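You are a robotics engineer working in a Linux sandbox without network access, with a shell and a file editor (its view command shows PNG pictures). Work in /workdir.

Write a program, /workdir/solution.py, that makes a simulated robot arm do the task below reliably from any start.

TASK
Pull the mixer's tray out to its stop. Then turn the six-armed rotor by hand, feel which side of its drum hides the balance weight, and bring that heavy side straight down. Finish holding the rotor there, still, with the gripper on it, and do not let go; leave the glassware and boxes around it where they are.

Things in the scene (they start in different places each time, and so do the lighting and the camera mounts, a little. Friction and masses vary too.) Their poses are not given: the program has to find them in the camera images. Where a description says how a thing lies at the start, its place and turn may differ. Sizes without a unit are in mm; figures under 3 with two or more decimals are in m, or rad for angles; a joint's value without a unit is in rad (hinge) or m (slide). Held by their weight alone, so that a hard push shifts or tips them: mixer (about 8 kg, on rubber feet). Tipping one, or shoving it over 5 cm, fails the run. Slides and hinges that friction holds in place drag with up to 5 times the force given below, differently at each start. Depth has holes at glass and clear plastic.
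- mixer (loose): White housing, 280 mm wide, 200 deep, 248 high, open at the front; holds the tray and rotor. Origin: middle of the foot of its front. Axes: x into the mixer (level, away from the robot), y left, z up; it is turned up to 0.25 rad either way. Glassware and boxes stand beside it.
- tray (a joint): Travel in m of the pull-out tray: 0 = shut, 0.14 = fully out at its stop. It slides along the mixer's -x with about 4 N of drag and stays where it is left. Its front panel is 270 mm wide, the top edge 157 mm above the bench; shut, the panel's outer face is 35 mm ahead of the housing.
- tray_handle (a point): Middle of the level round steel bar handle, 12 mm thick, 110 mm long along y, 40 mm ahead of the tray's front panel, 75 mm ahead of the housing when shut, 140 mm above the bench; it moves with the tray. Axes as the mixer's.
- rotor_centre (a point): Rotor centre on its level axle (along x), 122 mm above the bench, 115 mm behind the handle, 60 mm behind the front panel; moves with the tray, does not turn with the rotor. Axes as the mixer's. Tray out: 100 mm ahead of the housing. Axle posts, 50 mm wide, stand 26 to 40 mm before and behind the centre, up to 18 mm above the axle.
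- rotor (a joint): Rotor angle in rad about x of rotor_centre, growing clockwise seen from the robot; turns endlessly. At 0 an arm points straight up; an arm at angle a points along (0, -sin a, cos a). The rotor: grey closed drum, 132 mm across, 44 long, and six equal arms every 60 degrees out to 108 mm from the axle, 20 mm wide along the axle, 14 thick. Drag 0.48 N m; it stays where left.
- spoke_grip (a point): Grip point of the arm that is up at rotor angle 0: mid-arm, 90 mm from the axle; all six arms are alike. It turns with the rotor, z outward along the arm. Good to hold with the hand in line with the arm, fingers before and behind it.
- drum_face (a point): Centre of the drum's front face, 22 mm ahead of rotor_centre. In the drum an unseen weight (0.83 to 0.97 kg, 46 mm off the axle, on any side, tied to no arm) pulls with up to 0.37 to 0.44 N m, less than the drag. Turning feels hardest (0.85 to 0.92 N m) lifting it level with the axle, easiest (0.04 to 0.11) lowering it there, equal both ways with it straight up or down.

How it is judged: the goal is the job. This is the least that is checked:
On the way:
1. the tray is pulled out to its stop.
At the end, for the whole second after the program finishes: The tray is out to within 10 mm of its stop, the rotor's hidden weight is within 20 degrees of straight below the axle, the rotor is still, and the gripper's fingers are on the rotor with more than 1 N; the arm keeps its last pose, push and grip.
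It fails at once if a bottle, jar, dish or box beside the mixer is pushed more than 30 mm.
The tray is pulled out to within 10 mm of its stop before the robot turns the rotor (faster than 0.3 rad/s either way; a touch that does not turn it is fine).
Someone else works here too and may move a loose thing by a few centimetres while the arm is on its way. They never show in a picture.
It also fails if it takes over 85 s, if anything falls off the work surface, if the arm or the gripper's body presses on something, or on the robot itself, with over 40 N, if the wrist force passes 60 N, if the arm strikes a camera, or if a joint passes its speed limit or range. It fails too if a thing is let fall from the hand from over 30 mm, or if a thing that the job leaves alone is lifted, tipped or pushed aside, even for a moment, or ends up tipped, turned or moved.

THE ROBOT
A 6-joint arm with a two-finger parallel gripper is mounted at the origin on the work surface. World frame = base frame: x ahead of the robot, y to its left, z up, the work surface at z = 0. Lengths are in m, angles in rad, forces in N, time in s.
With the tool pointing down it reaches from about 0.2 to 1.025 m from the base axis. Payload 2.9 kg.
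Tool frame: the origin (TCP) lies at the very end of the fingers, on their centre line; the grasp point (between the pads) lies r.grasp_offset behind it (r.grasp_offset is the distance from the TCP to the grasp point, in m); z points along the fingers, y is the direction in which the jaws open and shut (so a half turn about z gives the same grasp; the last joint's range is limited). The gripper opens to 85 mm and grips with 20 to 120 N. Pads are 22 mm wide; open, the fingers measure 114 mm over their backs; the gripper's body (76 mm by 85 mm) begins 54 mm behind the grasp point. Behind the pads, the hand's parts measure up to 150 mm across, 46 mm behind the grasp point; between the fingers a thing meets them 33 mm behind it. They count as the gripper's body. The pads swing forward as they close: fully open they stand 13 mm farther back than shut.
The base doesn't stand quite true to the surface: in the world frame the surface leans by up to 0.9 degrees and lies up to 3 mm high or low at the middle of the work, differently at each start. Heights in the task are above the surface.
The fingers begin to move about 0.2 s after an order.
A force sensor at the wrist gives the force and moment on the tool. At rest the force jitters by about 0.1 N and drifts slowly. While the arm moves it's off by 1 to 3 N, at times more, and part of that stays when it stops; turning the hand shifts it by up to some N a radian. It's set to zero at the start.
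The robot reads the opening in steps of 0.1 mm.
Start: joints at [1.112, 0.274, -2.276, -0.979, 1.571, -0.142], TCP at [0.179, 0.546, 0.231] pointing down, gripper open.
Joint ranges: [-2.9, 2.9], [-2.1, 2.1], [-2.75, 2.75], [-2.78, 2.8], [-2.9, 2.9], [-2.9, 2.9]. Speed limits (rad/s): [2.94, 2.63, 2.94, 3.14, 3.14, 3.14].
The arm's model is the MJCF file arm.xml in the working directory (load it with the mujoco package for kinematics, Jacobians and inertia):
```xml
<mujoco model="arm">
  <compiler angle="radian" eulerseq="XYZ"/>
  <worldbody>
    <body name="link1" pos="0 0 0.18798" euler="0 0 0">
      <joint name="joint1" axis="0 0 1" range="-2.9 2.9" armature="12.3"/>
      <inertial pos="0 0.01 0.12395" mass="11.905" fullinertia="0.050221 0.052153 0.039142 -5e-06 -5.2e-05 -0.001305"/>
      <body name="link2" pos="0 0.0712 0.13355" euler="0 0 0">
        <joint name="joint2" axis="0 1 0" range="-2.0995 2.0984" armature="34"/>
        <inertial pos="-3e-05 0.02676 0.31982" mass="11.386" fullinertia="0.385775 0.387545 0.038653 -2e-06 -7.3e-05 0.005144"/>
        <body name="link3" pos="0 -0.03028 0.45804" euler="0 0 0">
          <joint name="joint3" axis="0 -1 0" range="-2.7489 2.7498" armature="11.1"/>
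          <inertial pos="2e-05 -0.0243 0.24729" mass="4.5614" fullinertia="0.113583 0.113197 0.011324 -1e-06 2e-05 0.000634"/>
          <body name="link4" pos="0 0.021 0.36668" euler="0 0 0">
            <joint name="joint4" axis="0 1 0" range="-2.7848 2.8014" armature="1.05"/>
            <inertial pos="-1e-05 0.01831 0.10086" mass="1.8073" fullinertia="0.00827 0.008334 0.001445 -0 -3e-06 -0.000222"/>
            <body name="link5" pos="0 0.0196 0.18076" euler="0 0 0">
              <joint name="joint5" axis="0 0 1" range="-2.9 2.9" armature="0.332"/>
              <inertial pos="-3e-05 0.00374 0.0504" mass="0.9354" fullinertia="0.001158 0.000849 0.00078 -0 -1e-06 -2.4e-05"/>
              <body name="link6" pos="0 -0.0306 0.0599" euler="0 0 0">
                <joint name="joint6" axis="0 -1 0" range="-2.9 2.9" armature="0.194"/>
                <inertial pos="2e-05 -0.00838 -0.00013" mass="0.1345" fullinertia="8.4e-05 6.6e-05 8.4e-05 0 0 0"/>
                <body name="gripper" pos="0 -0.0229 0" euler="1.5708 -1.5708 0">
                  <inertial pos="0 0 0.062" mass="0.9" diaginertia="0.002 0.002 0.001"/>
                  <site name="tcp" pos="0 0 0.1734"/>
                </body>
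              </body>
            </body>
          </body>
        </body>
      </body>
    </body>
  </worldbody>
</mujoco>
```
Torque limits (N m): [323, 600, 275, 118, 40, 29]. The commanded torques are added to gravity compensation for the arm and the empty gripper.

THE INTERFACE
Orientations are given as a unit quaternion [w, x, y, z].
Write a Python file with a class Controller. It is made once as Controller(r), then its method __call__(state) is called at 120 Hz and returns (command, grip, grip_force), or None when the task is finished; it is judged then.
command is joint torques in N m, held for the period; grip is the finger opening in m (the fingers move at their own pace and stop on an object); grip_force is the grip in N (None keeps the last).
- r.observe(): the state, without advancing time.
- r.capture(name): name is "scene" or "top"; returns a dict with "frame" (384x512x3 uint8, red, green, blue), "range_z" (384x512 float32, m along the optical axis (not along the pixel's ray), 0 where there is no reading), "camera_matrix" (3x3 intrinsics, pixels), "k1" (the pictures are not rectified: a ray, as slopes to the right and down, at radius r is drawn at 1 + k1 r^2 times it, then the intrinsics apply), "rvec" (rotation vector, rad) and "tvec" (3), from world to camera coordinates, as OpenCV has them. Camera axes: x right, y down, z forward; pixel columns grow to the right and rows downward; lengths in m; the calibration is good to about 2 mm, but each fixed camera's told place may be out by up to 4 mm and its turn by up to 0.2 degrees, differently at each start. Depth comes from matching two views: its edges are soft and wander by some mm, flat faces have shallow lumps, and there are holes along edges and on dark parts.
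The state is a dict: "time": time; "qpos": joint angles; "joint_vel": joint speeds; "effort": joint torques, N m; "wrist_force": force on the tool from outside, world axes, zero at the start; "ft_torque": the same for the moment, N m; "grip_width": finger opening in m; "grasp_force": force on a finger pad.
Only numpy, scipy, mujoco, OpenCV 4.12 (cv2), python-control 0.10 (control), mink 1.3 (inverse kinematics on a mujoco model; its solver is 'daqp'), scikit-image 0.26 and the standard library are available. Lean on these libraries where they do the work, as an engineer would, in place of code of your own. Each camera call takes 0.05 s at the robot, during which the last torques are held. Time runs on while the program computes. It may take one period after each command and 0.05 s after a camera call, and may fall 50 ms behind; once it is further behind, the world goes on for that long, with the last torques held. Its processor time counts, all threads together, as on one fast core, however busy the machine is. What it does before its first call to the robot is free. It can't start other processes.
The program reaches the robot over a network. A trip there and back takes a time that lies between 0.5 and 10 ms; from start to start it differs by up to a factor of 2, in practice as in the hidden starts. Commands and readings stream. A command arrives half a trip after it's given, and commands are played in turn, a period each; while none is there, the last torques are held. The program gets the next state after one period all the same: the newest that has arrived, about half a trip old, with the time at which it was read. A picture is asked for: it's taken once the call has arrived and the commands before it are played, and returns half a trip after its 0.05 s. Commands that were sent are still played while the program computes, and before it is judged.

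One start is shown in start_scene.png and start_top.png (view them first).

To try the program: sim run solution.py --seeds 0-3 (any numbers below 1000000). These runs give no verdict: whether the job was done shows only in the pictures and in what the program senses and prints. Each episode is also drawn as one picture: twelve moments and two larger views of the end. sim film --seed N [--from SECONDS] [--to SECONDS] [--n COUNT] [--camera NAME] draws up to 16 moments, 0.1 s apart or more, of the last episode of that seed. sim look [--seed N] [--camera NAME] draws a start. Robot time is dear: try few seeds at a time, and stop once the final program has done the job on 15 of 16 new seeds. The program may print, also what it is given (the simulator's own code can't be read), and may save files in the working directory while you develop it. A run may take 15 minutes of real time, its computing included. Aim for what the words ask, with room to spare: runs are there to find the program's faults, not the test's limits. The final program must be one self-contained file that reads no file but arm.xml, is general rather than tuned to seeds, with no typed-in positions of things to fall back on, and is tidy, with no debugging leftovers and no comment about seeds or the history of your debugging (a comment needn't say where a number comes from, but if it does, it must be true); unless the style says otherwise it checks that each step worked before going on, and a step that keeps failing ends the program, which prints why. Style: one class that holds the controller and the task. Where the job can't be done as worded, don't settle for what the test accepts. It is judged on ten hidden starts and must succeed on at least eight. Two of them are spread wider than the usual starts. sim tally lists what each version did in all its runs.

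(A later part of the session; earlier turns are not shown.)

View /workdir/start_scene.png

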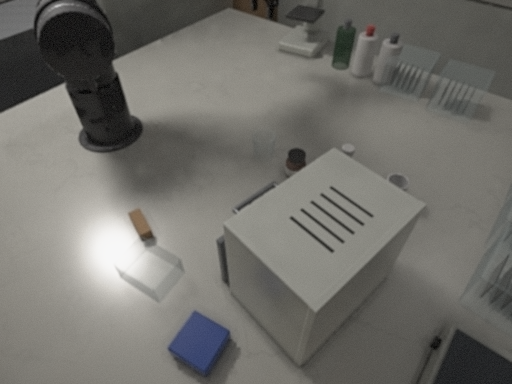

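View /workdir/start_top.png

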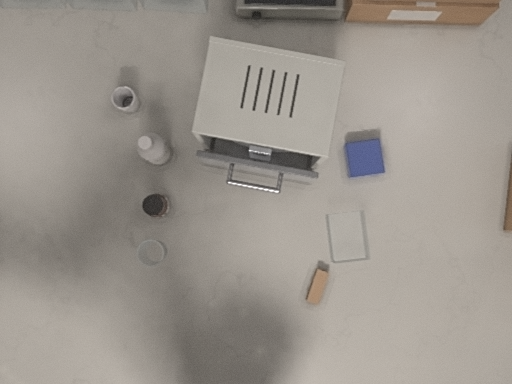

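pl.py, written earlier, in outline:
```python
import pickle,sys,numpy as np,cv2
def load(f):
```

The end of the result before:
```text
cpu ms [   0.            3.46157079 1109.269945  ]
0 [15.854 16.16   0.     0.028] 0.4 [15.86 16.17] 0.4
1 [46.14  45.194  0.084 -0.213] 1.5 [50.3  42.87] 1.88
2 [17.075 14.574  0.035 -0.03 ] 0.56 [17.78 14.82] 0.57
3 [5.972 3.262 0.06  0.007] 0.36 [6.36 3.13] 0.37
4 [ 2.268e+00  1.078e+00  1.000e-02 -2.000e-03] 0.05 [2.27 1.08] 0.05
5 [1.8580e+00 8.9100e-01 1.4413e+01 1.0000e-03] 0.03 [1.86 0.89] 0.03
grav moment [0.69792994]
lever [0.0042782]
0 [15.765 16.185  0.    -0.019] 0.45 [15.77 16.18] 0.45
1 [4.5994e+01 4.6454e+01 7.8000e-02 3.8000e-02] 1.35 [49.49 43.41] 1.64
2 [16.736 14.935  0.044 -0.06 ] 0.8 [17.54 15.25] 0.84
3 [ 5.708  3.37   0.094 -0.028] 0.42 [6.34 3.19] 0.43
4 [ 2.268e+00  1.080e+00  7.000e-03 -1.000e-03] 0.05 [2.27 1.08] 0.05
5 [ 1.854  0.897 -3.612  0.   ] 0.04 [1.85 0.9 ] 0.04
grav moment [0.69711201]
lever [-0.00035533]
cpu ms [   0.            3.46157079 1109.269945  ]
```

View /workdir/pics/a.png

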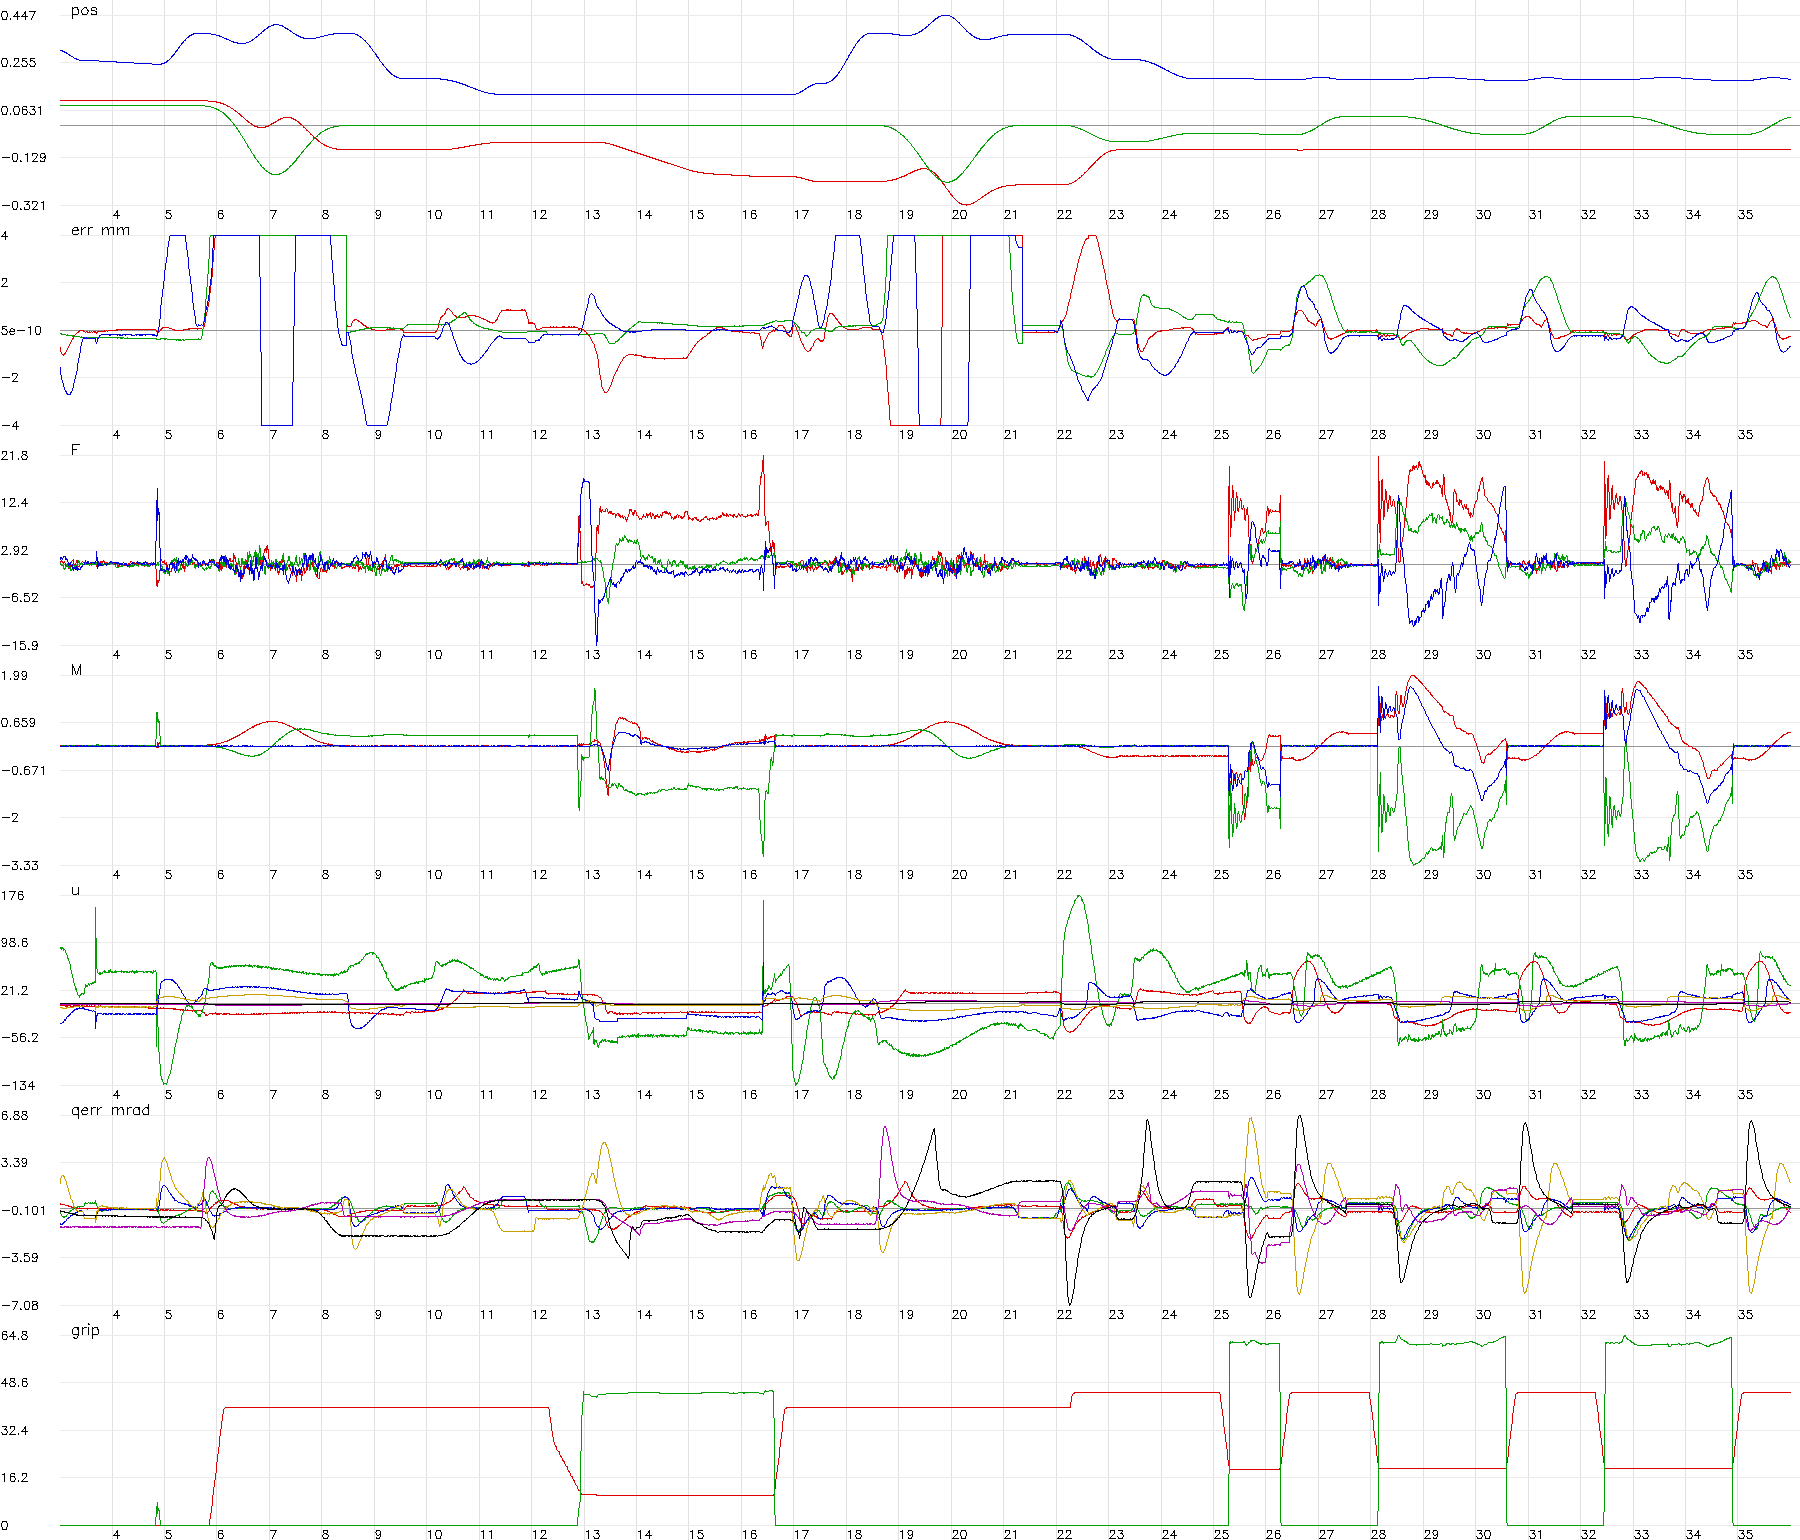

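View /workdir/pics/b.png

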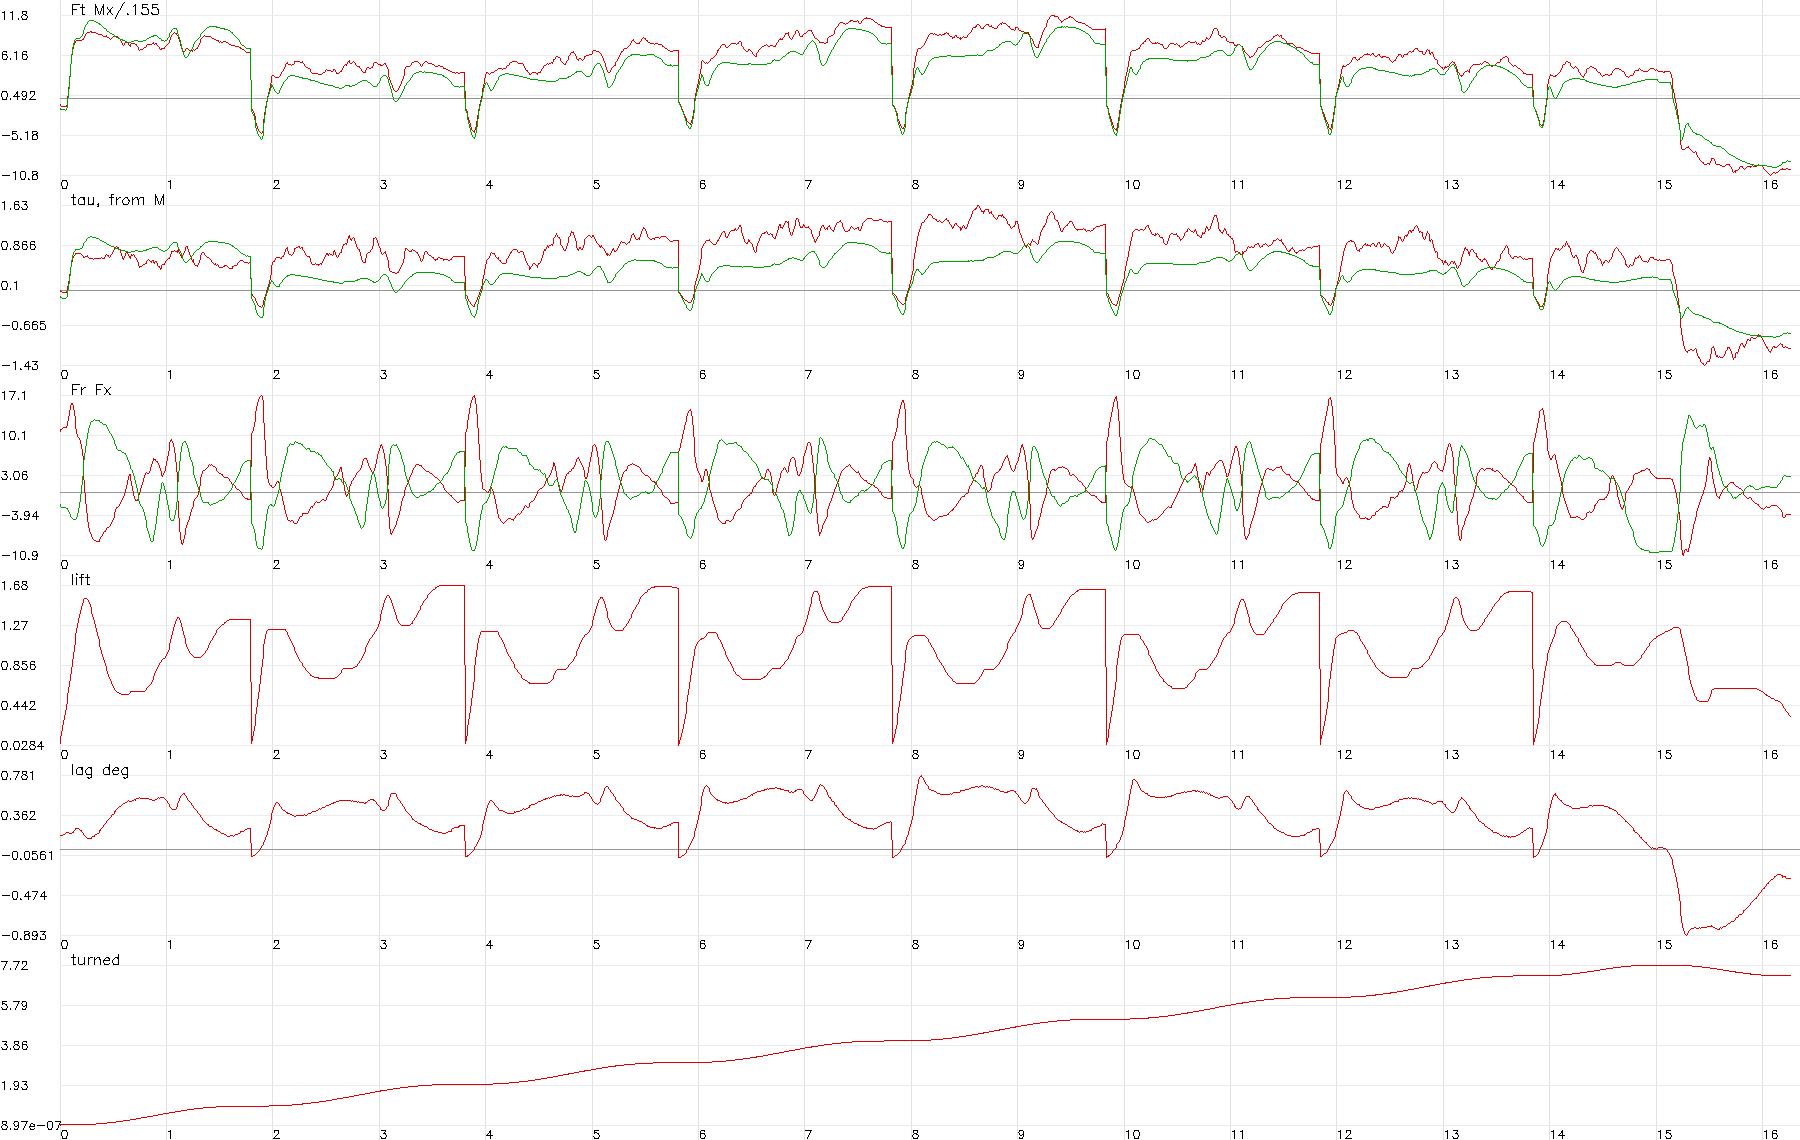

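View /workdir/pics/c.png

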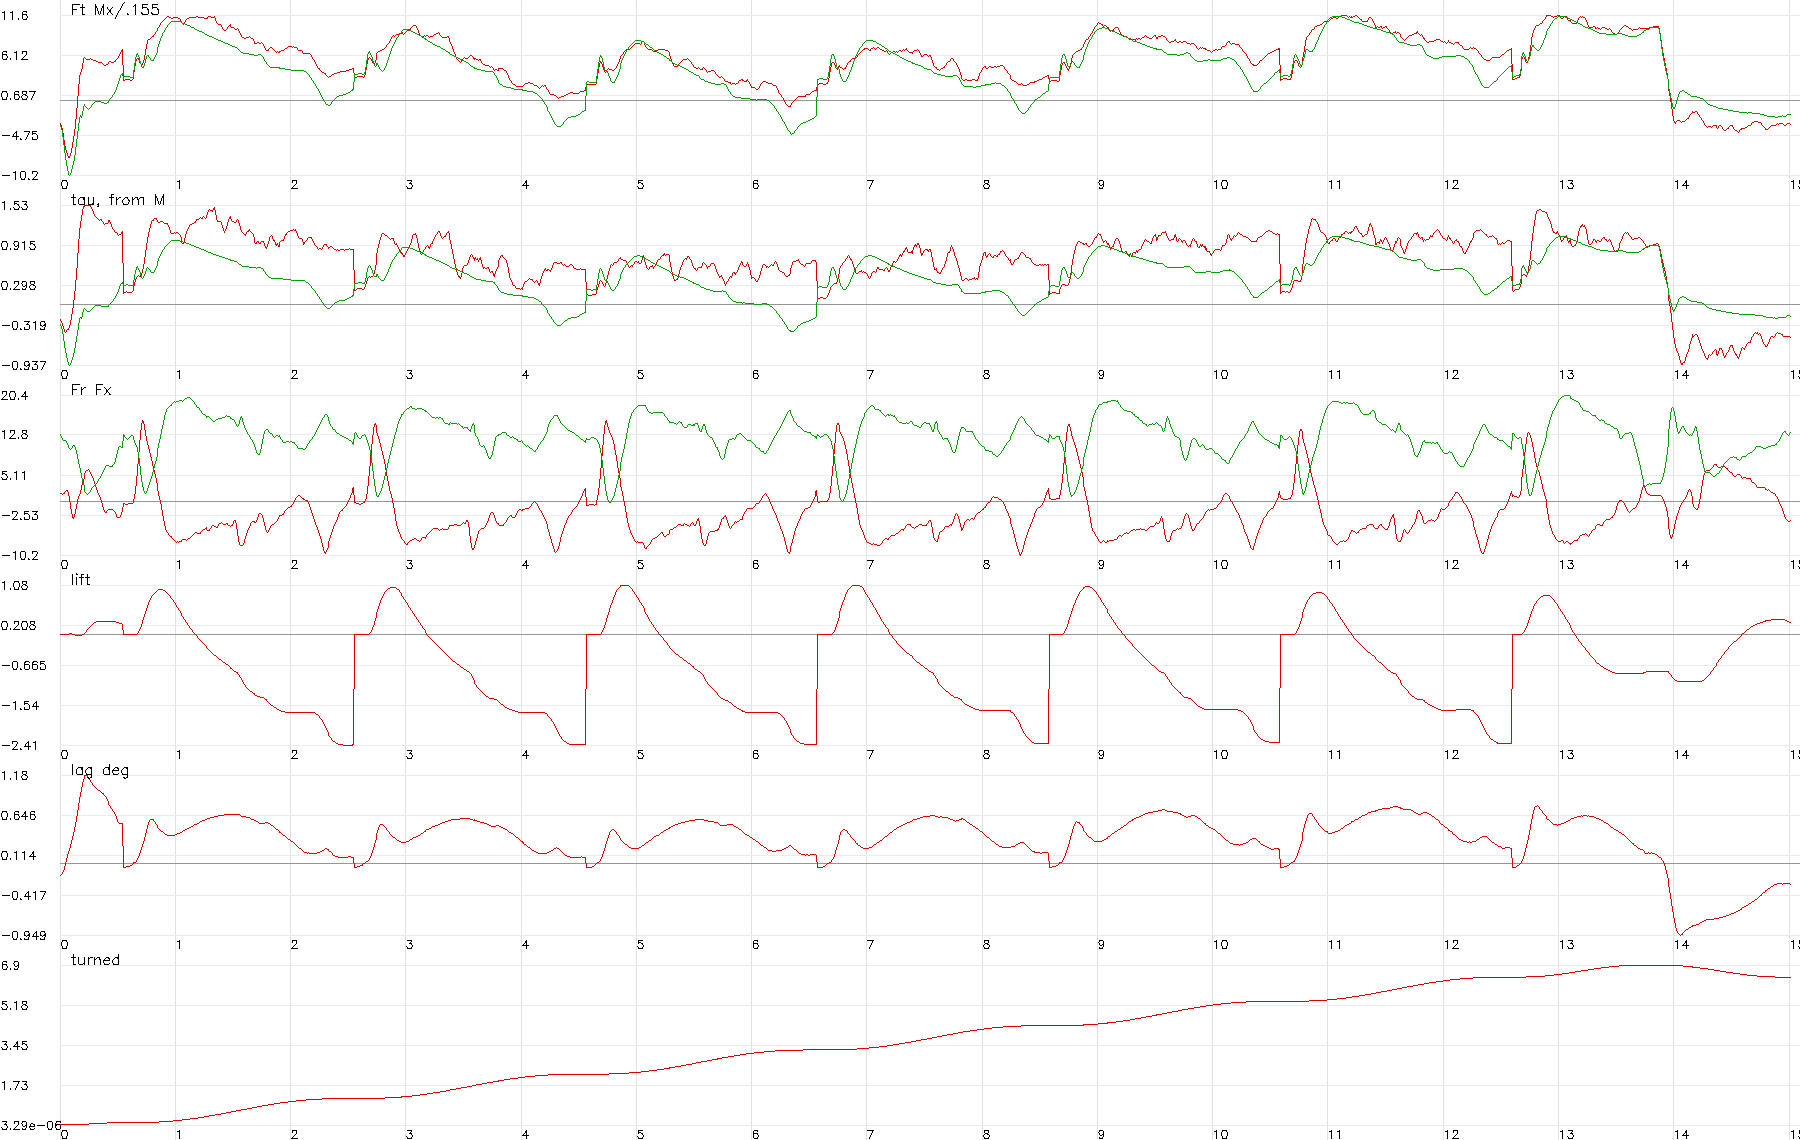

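```bash
cd /workdir; cat > fit.py <<'E'
from pl import *
for n,f in enumerate(sys.argv[1:]):
    d=load(f);S=np.array(d['extra']['samples']);A=d['axes'];ax=d['extra']['axle']
    t,turned,ang,lift=S[:,:4].T;F=S[:,4:7];M=S[:,7:10];p=S[:,10:13];R=S[:,13:].reshape(-1,3,3)
    z=R[:,:,2];x=A[:,0];tang=np.cross(x,-z)
    Ft=-(F*tang).sum(1);Mx=M@x
    tau=-((M+np.cross(p-.1734*z-ax,F))@x)
    st=np.flatnonzero(np.diff(t)>.3)+1;idx=np.array([np.arange(a,b) for a,b in zip(st[:6],st[1:7])])
    for nm,y in(('tau',tau),('Ft',Ft*.092),('M',Mx*.092/.155)):
        out=[]
        for lo,hi in((-27,27),(-27,-10),(-10,10),(10,27)):
            k=(ang[idx[0]]>np.radians(lo))&(ang[idx[0]]<np.radians(hi));Y=y[idx][:,k];T=turned[idx][:,k];Y=Y-Y.mean(0)
            c=2*np.mean(Y*np.exp(1j*T));res=(Y-np.real(c*np.exp(-1j*T))).mean(1)
            out.append('%6.1f a%.2f r%.3f'%(np.degrees(np.angle(c)),abs(c),res.std()))
        print(nm,' | '.join(out))
E
python fit.py data/run_22768_7506.pkl data/run_22769_2845.pkl
```

```text
tau -105.1 a0.30 r0.032 | -104.1 a0.32 r0.060 |  -97.9 a0.28 r0.035 | -111.5 a0.31 r0.011
Ft  -98.2 a0.26 r0.014 | -103.2 a0.23 r0.024 |  -94.9 a0.26 r0.012 |  -96.8 a0.29 r0.006
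M  -92.9 a0.23 r0.014 | -102.2 a0.17 r0.008 |  -92.9 a0.25 r0.006 |  -87.7 a0.29 r0.005
tau  -10.9 a0.30 r0.067 |   -6.5 a0.31 r0.039 |  -19.4 a0.26 r0.105 |   -9.6 a0.32 r0.086
Ft  -14.6 a0.26 r0.021 |  -15.3 a0.23 r0.010 |  -17.5 a0.25 r0.029 |  -12.0 a0.29 r0.031
M  -17.5 a0.23 r0.016 |  -24.1 a0.19 r0.018 |  -16.3 a0.24 r0.017 |  -13.7 a0.27 r0.017
```

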